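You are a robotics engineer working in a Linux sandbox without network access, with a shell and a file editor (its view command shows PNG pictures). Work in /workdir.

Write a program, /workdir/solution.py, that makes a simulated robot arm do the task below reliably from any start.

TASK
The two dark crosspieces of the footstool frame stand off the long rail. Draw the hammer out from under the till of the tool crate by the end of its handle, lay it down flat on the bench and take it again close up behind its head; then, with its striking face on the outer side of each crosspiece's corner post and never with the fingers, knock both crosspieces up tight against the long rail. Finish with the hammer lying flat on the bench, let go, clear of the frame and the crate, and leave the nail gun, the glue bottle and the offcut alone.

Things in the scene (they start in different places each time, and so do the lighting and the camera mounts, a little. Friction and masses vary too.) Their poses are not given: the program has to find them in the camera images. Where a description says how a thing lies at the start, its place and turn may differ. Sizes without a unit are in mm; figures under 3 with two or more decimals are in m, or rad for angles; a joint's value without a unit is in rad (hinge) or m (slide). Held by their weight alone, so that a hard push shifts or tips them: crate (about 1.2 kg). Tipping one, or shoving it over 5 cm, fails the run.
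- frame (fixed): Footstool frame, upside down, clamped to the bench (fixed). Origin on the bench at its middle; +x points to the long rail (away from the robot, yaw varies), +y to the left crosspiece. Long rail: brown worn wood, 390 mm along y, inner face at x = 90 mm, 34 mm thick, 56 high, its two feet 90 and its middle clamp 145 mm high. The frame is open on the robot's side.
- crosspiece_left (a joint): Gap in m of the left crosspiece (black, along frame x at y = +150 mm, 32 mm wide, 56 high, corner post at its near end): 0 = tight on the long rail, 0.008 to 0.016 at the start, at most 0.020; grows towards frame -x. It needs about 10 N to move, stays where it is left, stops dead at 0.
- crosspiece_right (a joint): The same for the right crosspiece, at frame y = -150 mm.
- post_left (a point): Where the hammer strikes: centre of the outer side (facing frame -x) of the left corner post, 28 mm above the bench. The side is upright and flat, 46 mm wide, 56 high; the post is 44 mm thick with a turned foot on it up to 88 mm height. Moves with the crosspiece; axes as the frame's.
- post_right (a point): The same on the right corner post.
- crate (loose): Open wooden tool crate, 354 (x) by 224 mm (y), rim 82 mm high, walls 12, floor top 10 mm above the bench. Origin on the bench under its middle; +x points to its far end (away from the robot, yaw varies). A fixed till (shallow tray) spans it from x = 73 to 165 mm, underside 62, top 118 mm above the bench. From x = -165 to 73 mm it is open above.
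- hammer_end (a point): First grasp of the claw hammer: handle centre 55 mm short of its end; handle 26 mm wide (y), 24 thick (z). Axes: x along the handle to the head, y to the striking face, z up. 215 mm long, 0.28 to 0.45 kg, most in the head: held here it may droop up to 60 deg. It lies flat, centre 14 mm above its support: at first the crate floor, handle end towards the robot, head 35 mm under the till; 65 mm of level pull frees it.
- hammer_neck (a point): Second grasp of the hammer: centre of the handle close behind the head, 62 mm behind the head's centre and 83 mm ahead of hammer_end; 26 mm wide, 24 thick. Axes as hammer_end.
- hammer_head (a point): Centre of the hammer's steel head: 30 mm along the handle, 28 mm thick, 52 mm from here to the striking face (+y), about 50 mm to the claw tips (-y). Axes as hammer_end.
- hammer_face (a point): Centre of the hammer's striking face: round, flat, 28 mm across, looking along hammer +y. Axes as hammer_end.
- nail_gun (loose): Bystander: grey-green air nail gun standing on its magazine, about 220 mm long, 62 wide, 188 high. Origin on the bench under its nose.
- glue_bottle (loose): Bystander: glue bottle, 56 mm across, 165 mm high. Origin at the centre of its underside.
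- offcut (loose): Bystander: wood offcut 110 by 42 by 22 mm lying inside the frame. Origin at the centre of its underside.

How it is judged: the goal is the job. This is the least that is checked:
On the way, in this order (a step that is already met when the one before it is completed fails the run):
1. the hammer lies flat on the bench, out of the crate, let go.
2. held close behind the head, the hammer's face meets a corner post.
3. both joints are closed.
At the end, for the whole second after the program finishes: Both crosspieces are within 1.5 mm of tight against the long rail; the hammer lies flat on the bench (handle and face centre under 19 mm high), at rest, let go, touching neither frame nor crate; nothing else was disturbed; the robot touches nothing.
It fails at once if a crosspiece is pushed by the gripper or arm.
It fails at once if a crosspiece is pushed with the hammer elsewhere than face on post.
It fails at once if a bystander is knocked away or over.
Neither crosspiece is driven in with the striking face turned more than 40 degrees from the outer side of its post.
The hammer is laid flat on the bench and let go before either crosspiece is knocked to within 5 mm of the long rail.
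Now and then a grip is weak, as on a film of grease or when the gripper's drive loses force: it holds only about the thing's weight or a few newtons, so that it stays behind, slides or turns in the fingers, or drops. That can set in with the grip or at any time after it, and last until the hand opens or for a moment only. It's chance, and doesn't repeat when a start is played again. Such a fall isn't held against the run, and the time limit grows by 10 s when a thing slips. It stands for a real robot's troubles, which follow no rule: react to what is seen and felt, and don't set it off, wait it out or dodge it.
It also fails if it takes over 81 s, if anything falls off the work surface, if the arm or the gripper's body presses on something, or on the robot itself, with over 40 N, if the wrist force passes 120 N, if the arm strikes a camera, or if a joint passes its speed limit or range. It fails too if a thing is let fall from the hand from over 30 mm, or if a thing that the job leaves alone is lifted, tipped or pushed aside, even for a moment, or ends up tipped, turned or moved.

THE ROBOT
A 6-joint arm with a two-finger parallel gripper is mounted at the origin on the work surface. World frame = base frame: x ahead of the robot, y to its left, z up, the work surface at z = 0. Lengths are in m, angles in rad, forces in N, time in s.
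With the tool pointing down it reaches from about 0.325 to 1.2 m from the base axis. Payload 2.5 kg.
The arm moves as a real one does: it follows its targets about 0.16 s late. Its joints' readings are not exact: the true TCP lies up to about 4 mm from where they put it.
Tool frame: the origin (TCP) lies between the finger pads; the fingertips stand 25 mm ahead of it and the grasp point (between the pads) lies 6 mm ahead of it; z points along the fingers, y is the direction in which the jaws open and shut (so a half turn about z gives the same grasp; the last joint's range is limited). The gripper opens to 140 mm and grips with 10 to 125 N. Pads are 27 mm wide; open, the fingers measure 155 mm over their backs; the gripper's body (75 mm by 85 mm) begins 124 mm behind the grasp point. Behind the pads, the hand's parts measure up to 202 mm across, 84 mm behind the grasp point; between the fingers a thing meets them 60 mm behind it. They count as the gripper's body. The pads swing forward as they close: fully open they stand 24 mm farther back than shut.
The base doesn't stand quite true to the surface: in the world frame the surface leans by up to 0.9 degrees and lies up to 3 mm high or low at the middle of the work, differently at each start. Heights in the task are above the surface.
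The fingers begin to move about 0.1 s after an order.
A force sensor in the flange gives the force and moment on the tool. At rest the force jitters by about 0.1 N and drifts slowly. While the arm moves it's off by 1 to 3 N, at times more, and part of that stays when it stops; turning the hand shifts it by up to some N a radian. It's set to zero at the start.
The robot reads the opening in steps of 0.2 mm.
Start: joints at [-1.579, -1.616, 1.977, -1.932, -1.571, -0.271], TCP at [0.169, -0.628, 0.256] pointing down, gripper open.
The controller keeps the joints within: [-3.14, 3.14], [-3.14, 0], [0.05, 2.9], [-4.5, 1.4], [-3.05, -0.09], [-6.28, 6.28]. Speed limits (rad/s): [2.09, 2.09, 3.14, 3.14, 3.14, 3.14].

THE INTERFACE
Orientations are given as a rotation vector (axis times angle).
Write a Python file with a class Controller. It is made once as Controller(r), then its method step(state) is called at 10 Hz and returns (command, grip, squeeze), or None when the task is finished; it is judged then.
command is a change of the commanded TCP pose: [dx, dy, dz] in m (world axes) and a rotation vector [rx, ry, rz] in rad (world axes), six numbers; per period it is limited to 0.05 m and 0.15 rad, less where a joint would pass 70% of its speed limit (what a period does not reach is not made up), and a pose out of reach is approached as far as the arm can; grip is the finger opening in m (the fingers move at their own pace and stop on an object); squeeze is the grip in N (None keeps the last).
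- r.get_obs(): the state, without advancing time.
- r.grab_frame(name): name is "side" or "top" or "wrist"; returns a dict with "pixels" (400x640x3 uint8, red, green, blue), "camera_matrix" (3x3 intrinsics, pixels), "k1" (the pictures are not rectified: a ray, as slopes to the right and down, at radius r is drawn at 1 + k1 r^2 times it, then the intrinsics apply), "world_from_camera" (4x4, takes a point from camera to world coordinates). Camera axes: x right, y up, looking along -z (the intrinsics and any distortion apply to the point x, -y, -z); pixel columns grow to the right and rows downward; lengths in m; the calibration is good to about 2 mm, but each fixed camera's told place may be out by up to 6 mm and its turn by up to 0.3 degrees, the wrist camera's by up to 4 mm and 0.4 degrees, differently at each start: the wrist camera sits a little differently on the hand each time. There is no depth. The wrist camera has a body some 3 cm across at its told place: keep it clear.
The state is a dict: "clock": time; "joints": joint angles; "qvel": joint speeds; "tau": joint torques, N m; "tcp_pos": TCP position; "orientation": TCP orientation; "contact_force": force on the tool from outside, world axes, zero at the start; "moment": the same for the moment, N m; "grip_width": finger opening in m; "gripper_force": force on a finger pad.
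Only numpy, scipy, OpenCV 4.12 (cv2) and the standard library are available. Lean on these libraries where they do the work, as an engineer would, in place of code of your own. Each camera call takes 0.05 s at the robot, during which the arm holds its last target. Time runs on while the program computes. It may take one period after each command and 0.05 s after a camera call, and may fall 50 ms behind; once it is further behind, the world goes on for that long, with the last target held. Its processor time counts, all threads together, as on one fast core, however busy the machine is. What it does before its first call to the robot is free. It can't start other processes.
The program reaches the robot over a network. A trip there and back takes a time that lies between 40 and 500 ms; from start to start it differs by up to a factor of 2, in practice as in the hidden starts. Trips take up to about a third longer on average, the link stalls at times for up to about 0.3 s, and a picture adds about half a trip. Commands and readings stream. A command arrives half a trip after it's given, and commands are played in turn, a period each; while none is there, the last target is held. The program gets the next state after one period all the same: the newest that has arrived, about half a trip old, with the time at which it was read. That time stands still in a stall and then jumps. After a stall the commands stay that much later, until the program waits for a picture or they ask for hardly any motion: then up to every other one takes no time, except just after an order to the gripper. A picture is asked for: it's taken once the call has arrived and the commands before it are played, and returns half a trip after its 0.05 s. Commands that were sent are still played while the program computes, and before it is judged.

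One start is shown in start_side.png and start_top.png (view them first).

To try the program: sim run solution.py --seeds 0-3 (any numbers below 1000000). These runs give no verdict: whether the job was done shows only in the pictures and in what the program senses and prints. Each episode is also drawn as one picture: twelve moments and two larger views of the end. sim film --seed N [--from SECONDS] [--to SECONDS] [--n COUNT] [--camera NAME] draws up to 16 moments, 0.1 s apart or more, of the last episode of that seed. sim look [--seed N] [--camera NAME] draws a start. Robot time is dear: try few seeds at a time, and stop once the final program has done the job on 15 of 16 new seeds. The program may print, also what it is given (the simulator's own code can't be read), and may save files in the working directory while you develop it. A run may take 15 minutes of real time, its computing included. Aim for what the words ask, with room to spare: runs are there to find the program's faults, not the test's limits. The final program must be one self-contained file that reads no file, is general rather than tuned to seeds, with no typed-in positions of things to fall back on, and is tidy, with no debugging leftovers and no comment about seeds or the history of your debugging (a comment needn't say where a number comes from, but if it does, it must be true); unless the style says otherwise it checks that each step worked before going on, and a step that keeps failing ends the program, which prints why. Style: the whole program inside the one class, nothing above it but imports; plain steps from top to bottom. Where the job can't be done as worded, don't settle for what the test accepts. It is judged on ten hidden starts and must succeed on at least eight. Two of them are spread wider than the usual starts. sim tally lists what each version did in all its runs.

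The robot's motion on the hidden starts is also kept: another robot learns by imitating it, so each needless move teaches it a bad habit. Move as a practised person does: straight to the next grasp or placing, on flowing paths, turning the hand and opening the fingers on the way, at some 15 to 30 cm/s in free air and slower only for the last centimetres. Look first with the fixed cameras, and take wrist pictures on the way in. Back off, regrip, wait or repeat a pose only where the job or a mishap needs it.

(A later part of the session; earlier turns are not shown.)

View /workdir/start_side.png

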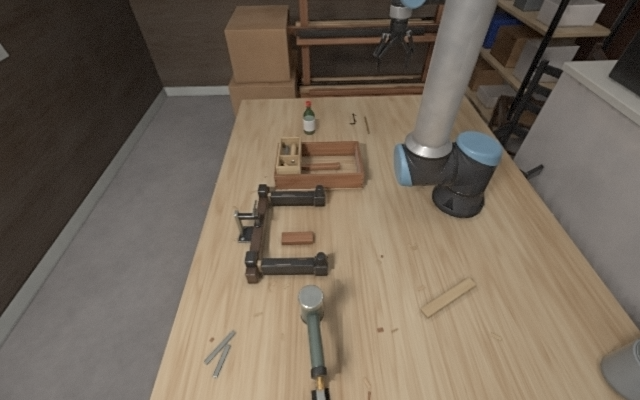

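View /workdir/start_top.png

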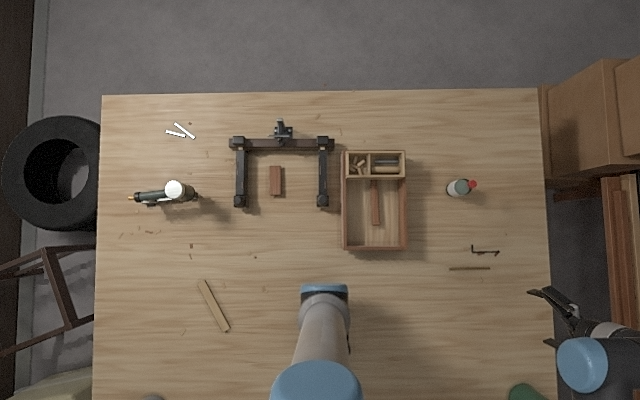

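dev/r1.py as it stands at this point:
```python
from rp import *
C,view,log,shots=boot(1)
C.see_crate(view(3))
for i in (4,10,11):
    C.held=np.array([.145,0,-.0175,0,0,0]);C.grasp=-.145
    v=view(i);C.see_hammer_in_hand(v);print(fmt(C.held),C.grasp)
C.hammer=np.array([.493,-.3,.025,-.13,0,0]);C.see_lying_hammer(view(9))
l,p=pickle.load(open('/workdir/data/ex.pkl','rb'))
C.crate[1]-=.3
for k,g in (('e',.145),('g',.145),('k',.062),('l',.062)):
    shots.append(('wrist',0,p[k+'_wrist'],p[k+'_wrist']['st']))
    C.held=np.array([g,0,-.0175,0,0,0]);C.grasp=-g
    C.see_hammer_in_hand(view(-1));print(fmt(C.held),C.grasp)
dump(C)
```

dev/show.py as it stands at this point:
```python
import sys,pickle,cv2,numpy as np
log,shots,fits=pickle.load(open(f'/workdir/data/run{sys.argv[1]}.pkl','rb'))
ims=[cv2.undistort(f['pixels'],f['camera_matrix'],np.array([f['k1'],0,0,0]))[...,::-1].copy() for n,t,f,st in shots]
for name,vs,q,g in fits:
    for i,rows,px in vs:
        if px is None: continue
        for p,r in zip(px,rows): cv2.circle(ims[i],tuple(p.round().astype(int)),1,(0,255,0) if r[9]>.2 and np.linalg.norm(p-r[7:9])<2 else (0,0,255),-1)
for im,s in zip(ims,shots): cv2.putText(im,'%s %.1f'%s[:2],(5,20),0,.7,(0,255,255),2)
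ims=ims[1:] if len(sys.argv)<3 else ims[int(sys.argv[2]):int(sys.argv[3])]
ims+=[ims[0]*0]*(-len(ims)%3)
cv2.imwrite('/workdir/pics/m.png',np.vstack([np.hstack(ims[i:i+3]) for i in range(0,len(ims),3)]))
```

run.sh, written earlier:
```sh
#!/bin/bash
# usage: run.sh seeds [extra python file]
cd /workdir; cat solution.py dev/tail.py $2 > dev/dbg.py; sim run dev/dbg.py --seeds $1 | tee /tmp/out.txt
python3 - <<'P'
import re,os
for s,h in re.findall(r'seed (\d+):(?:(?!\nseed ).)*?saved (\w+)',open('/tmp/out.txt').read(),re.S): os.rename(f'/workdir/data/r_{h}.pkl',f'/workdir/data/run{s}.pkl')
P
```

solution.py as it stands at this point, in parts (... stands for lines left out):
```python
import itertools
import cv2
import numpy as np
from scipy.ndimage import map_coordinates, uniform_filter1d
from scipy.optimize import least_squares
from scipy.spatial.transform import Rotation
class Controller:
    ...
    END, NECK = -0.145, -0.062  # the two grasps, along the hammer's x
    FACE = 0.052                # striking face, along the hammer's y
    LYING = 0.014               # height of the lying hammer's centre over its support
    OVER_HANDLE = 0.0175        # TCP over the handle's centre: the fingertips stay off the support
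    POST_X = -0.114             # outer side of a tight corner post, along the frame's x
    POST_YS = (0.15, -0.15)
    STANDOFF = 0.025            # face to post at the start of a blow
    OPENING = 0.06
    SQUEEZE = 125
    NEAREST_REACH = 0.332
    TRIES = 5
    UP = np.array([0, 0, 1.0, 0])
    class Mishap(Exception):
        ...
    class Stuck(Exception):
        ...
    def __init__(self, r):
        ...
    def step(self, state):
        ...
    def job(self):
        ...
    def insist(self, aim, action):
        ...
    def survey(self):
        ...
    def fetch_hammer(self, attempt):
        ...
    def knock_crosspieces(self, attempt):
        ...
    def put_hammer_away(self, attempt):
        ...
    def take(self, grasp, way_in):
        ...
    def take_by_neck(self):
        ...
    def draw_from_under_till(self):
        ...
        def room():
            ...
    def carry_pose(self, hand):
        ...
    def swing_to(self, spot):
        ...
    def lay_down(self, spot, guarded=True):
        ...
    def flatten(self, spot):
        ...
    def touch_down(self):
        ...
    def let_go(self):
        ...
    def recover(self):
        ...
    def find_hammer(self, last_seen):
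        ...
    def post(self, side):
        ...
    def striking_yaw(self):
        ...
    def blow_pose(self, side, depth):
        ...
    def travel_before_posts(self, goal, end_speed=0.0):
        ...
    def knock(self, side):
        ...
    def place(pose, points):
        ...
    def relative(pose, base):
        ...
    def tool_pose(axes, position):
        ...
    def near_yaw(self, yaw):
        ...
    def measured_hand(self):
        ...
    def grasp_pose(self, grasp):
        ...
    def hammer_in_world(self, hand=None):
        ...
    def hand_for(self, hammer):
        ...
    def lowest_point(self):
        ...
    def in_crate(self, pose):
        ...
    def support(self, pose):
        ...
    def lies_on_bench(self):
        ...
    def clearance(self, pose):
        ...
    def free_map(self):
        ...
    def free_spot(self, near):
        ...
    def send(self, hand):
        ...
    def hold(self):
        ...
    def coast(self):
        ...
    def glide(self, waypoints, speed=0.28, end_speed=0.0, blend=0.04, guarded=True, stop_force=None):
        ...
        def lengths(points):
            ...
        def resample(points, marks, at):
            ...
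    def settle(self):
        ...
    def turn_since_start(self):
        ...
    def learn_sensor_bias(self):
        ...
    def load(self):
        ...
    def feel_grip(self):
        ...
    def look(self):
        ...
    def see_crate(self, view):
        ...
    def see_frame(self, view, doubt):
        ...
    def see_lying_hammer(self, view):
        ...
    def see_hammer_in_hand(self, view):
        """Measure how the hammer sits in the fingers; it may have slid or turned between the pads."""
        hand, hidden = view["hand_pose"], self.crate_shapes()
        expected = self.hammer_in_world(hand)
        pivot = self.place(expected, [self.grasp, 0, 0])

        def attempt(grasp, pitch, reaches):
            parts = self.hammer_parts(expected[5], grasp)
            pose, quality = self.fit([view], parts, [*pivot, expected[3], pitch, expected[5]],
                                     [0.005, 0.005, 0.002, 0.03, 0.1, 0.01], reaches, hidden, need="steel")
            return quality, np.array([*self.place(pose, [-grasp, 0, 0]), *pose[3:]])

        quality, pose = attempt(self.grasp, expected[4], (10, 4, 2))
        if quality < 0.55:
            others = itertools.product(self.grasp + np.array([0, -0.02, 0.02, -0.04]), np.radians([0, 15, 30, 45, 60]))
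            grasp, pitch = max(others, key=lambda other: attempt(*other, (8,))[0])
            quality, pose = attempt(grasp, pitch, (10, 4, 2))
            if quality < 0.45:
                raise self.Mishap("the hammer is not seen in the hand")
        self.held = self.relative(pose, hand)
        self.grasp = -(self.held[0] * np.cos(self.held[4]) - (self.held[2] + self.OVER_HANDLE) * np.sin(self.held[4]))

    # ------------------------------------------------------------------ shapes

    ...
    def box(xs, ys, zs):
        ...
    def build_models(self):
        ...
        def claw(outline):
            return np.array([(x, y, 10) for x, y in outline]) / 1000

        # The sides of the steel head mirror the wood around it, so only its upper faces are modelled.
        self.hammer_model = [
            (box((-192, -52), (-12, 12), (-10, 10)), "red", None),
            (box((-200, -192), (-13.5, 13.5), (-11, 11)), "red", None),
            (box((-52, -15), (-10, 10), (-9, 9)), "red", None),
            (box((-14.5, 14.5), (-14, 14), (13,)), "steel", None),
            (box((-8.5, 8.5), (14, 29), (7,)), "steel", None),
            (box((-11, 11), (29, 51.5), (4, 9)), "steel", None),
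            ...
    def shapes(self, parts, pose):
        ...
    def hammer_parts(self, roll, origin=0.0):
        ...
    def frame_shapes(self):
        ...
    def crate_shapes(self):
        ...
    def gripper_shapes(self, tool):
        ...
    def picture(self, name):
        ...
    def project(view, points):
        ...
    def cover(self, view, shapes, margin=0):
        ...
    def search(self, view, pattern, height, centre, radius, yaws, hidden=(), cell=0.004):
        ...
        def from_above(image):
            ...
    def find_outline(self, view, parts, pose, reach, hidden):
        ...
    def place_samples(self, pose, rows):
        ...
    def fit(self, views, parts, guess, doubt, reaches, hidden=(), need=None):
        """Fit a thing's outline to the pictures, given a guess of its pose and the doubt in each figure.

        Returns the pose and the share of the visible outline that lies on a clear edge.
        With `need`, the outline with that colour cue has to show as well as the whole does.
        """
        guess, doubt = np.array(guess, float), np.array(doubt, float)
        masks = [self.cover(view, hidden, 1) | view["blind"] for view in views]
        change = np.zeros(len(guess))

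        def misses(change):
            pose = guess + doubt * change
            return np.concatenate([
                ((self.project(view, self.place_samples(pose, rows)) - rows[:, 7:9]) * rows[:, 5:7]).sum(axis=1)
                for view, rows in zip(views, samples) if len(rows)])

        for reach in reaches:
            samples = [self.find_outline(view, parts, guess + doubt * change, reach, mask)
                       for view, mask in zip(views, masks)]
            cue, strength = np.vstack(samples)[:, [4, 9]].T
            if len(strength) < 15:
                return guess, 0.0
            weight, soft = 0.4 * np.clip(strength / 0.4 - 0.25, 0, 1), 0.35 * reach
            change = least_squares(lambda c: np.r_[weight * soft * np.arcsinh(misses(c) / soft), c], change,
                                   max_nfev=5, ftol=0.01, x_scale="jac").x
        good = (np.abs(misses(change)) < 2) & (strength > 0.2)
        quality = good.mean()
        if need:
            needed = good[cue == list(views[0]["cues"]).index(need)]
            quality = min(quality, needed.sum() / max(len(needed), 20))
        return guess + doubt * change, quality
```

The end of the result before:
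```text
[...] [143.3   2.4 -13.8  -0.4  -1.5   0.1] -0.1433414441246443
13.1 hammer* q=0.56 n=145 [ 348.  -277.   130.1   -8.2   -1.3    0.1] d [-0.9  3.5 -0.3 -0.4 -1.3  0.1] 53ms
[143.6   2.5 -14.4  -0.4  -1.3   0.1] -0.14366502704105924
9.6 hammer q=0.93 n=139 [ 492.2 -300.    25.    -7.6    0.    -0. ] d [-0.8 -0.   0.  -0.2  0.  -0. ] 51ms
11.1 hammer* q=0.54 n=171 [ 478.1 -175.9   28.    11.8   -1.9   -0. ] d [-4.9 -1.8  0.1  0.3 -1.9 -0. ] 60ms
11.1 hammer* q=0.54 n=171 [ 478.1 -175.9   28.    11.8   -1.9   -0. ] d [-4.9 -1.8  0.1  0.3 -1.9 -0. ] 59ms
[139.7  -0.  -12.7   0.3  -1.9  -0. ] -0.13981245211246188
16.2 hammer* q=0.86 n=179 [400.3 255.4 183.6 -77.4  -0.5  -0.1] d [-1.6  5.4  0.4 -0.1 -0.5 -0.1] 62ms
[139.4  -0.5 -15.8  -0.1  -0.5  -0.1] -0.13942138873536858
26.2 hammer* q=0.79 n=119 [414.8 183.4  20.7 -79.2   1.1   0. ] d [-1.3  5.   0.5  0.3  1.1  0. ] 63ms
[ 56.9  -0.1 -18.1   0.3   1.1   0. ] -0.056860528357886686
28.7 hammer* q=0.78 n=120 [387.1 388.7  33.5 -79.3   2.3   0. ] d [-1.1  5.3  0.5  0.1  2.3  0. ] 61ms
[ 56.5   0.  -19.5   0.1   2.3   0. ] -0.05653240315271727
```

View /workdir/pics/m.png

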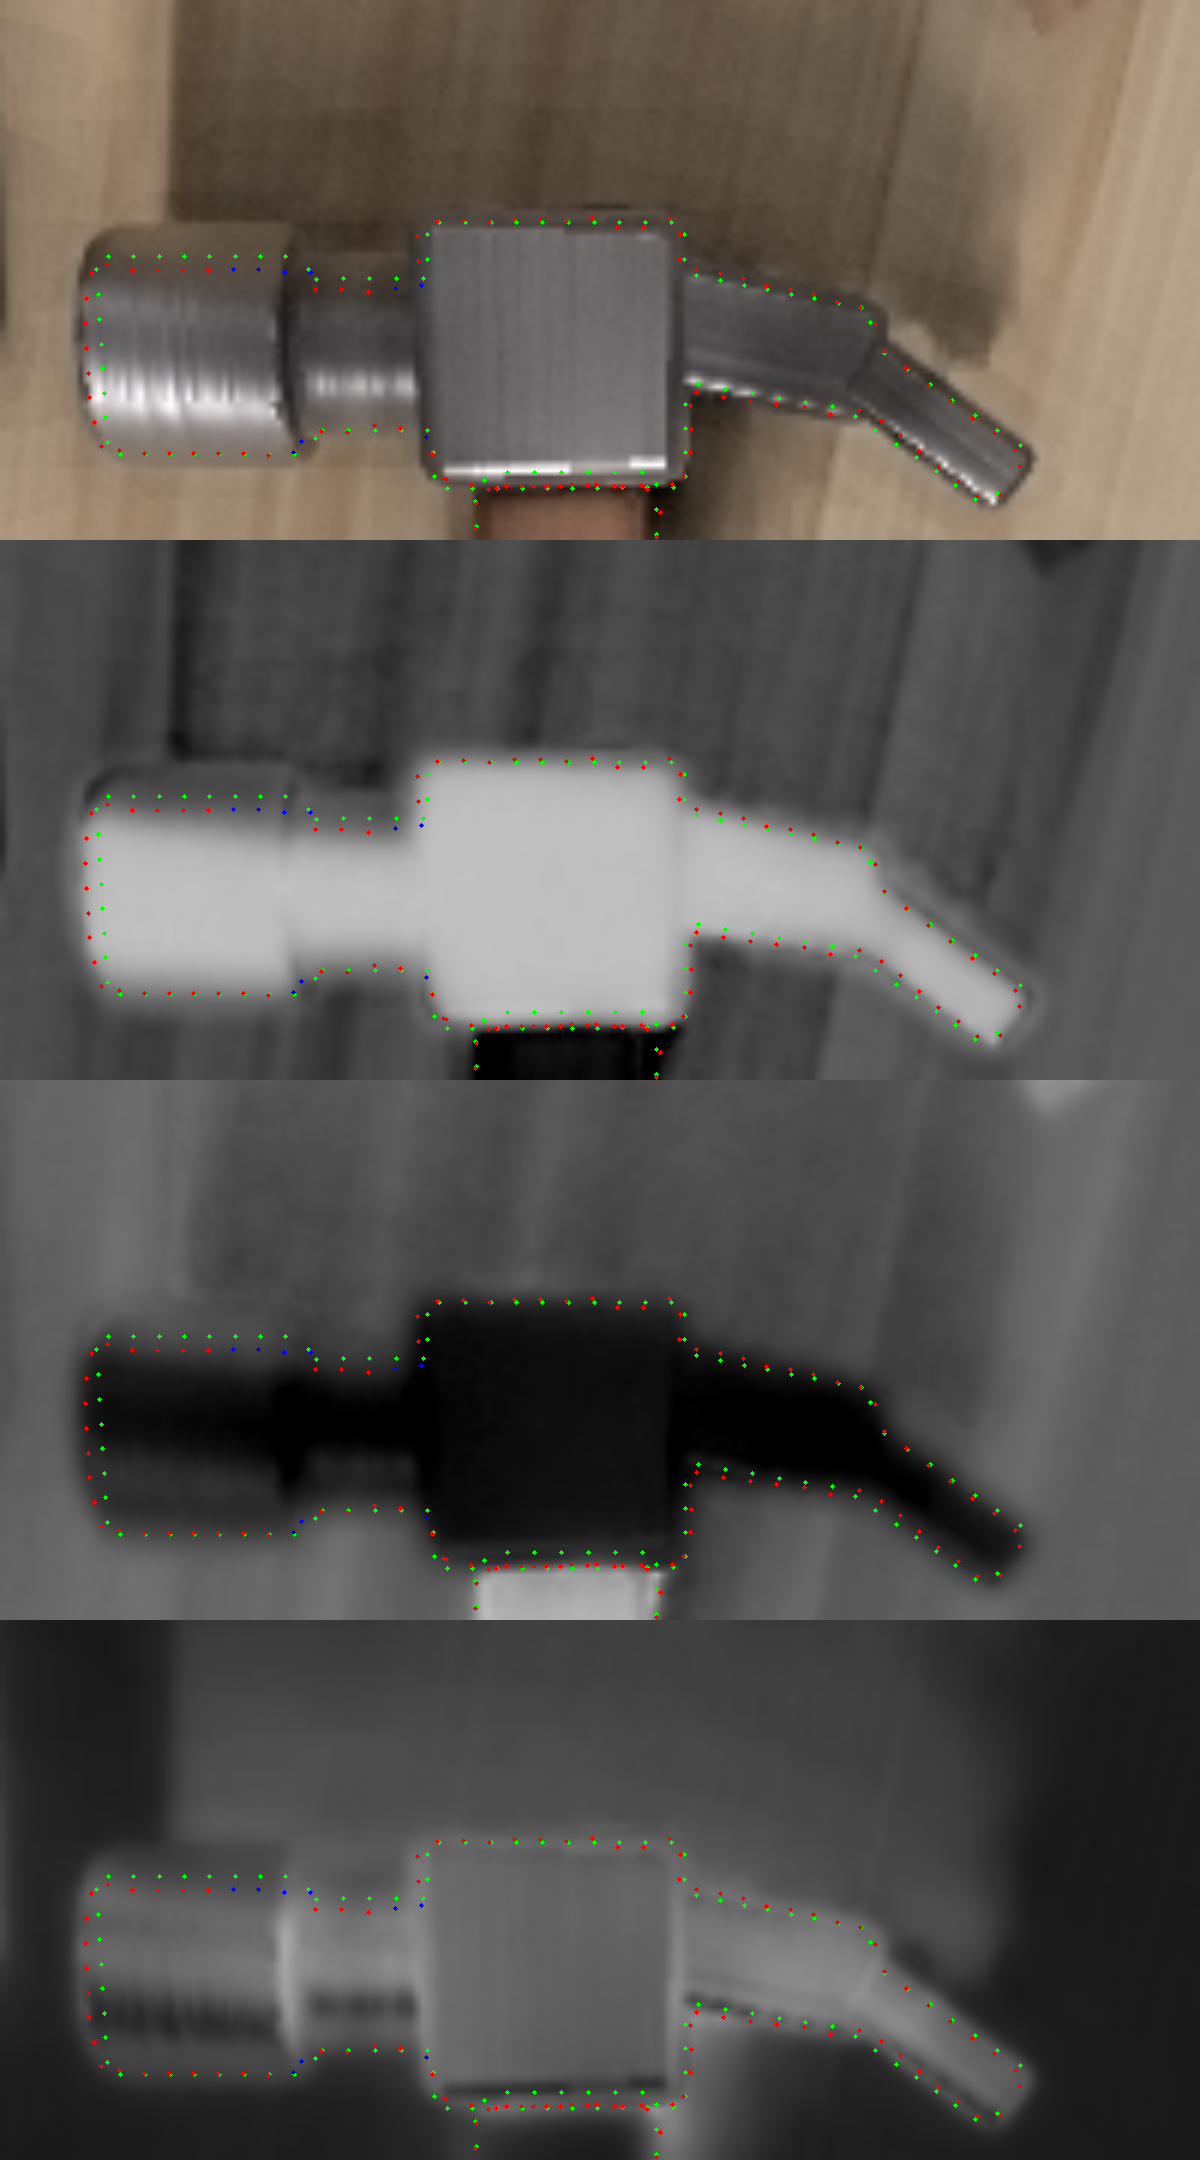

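```bash
cd /workdir; python3 - <<'E'
s=open('solution.py').read()
s=s.replace("box((-52, -15), (-10, 10), (-9, 9))","box((-52, -16), (-10, 10), (-9, 9))")
s=s.replace("box((-14.5, 14.5), (-14, 14), (13,))","box((-14.5, 14.5), (-14.5, 14.5), (13,))")
s=s.replace("box((-8.5, 8.5), (14, 29), (7,))","box((-7.5, 7.5), (14, 29), (9,))")
s=s.replace("box((-11, 11), (29, 51.5), (4, 9))","box((-9.5, 9.5), (29, 52), (12,))")
s=s.replace("(np.abs(misses(change)) < 2) & (strength > 0.2)","(np.abs(misses(change)) < reaches[-1]) & (strength > 0.15)")
s=s.replace("expected[4], (10, 4, 2))","expected[4], (10, 3))").replace("attempt(grasp, pitch, (10, 4, 2))","attempt(grasp, pitch, (10, 5, 3))")
s=s.replace('''        self.held = self.relative(pose, hand)
''','''        held = self.relative(pose, hand)
        if abs(held[4] - self.held[4]) < 0.06:  # one picture tells so small a tilt less well than the grasp did
            held[[2, 4]] = self.held[[2, 4]]
        self.held = held
''')
open('solution.py','w').write(s)
E
python3 dev/r1.py | grep hammer;  dev/run.sh 2; python3 dev/show.py 2
```

View /workdir/pics/m.png

```text
5.4 hammer* q=0.84 n=152 [ 351.9 -280.2   28.6   -7.5    0.2    0.1] d [-0.2  3.8 -0.  -0.5  0.2  0.1] 36ms
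12.2 hammer* q=0.71 n=152 [ 348.9 -277.7  104.7   -8.2   -0.4    0.1] d [-0.4  3.6 -0.  -0.4 -0.4  0.1] 34ms
13.1 hammer* q=0.70 n=145 [ 348.3 -277.   129.9   -8.2   -0.9    0.1] d [-0.6  3.6 -0.4 -0.4 -0.9  0.1] 35ms
9.6 hammer q=0.99 n=137 [ 492.3 -300.2   25.    -7.7    0.    -0. ] d [-0.7 -0.2  0.  -0.2  0.  -0. ] 38ms
11.1 hammer* q=0.85 n=166 [ 478.7 -175.6   28.    11.7   -0.7   -0. ] d [-4.4 -1.5  0.1  0.2 -0.7 -0. ] 38ms
16.2 hammer* q=0.88 n=174 [400.8 254.7 183.7 -77.6   0.5  -0.1] d [-1.   4.6  0.5 -0.3  0.5 -0.1] 38ms
26.2 hammer* q=0.97 n=120 [414.5 183.8  21.  -78.9   2.3   0. ] d [-1.6  5.4  0.9  0.6  2.3  0. ] 36ms
28.7 hammer* q=0.97 n=120 [387.  388.8  33.7 -79.1   2.6   0. ] d [-1.3  5.5  0.7  0.3  2.6  0. ] 34ms
seed 2: stopped at 17.22 s: the force at the wrist passed 120 N (17.22 s)
  peaks (forces smoothed over 0.04 s; joint_speed as a share of its limit): {'wrist_N': 123.83, 'joint_speed': 0.47}
  printed:
    0.0 frame q=0.97 n=195 [682.5 188.1  -1.8   3.8  -0.   -0.   10.9  12.1] d [-3.5  8.1 -1.8 -0.2 -0.  -0.  -1.1  0.1] 56ms
    0.0 crate q=1.00 n=205 [ 511.7 -188.8   -1.8    0.7   -0.     0. ] d [-0.3 -2.8 -1.8  0.7 -0.   0. ] 32ms
    3.3 crate q=0.95 n=114 [ 505.4 -190.4   -1.8    0.8    0.     0. ] d [-6.3 -1.6  0.   0.1  0.   0. ] 47ms
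    3.4 hammer q=0.77 n=74 [ 612.7 -183.8   22.2   -2.7    0.    -0. ] d [ 3.3 -2.7  0.  -0.4  0.  -0. ] 44ms
    6.0 hammer* q=0.85 n=164 [ 404.9 -178.    26.    -2.3    0.2   -0.1] d [-2.  -0.4  0.1  0.4  0.2 -0.1] 20ms
    7.0 hammer* q=0.76 n=162 [ 403.5 -178.4  101.9   -2.5   -0.2   -0. ] d [-0.3  0.2 -0.1 -0.2 -0.2  0.1] 36ms
    9.1 hammer* q=0.83 n=166 [476.8 120.9 122.6 -85.9   0.5  -0.1] d [ 0.1  0.3  0.4 -0.2  0.5 -0.1] 30ms
    9.1 frame q=0.86 n=133 [690.4 185.9  -5.    3.5  -0.   -0.   10.9  11.4] d [ 7.9 -2.2 -3.1 -0.3 -0.  -0.   0.  -0.7] 64ms
    touch after 2.0 mm creep, actual -1.9; held [142.4  -0.3 -17.5] [-0.   0.  -0.1]
    11.1 hammer q=0.91 n=202 [497.7  -7.5  14.1 -86.3   0.   -0.1] d [-0.5 -1.3  5.1  0.3  0.  -0. ] 40ms
    12.6 hammer* q=0.97 n=122 [493.2  56.3  16.4 -86.1   2.3  -0.1] d [-0.4  1.5  0.2  0.2  2.3  0. ] 31ms
    12.6 frame q=0.47 n=111 [685.  187.3  -5.6   3.4  -0.   -0.   10.9  16.7] d [-5.4  1.4 -0.7 -0.1 -0.   0.   0.   5.3] 72ms
    13.8 settled load [-52.4   3.7  17.6] gaps [10.9 16.7]
    15.8 hammer* q=0.06 n=117 [471.8 331.1  23.9 -87.    4.3  -0. ] d [-0.2  0.2 -0.5 -0.4  4.3  0. ] 30ms
    15.8 hammer* q=0.84 n=122 [471.2 340.3  25.5 -85.8  14.5  -0.1] d [ -0.8   9.4   1.    0.8 -15.5  -0. ] 44ms
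    15.8 s, trying to knock the crosspieces tight: the hammer has shifted in the fingers
    16.3 settled load [ 0.6  9.3 30.3] gaps [10.9  0. ]
    16.6 hammer* q=0.95 n=124 [469.9 357.8  23.9 -86.    7.8  -0. ] d [-0.3  0.6  0.3 -0.2 -6.7  0.1] 32ms
    touch after 0.0 mm creep, actual -9.4; held [ 70.1  -0.7 -18.6] [ 0.8  0.  -0. ]
seed 2 drawn, picture: /workdir/pics/film_23_2.png
1 run
Traceback (most recent call last):
  File "/workdir/dev/show.py", line 2, in <module>
    log,shots,fits=pickle.load(open(f'/workdir/data/run{sys.argv[1]}.pkl','rb'))
                               ~~~~^^^^^^^^^^^^^^^^^^^^^^^^^^^^^^^^^^^^^^^^^^^^
FileNotFoundError: [Errno 2] No such file or directory: '/workdir/data/run2.pkl'
```

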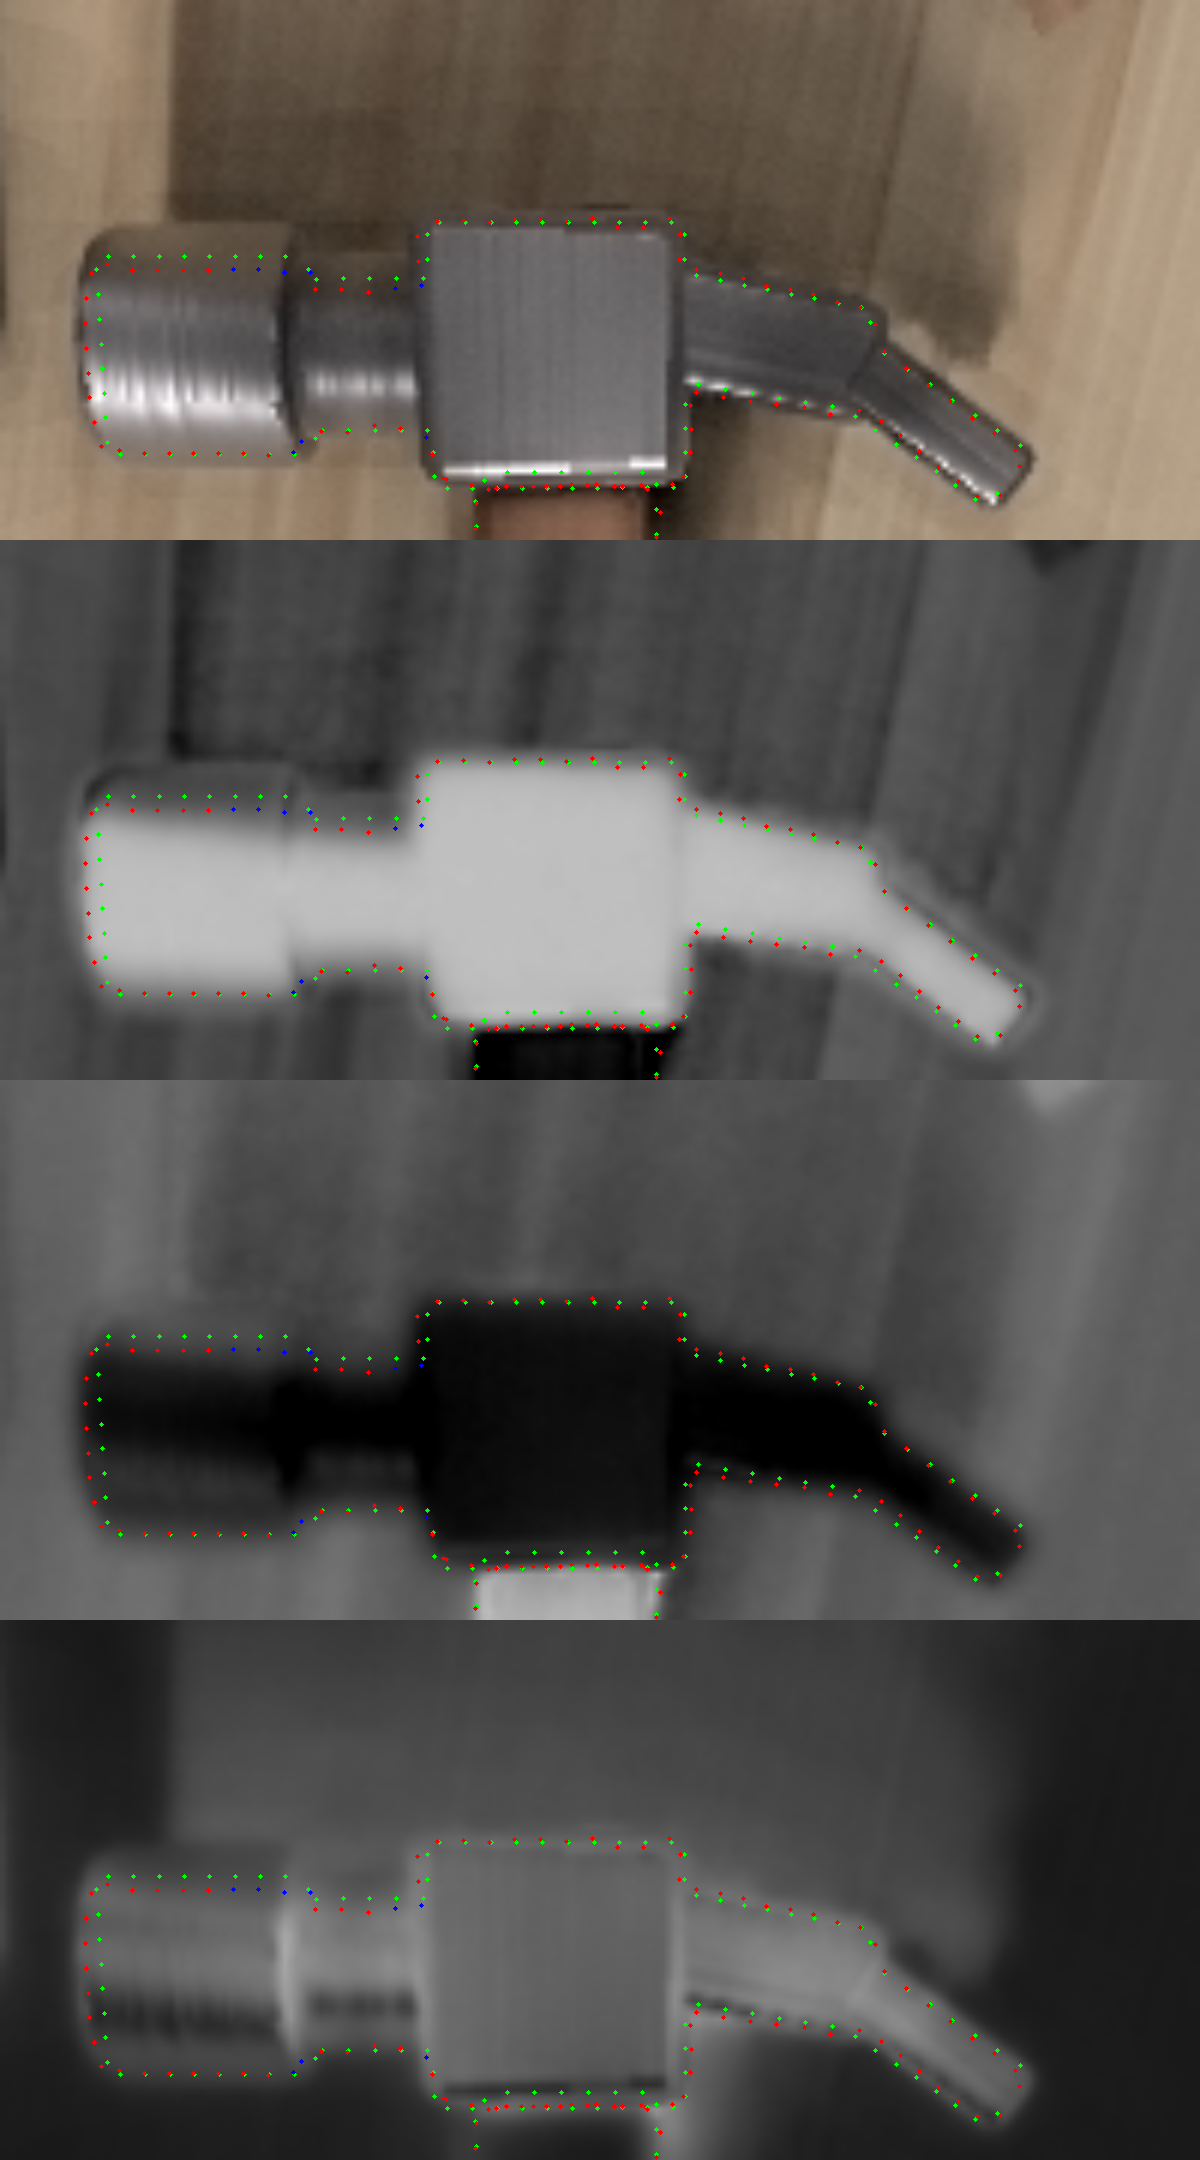

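```bash
cd /workdir; sim film --seed 2 --from 11 --to 17.2 --n 12 --camera wrist
```

View /workdir/pics/film_23_2.png

```text
picture: /workdir/pics/part_0_2.png
```

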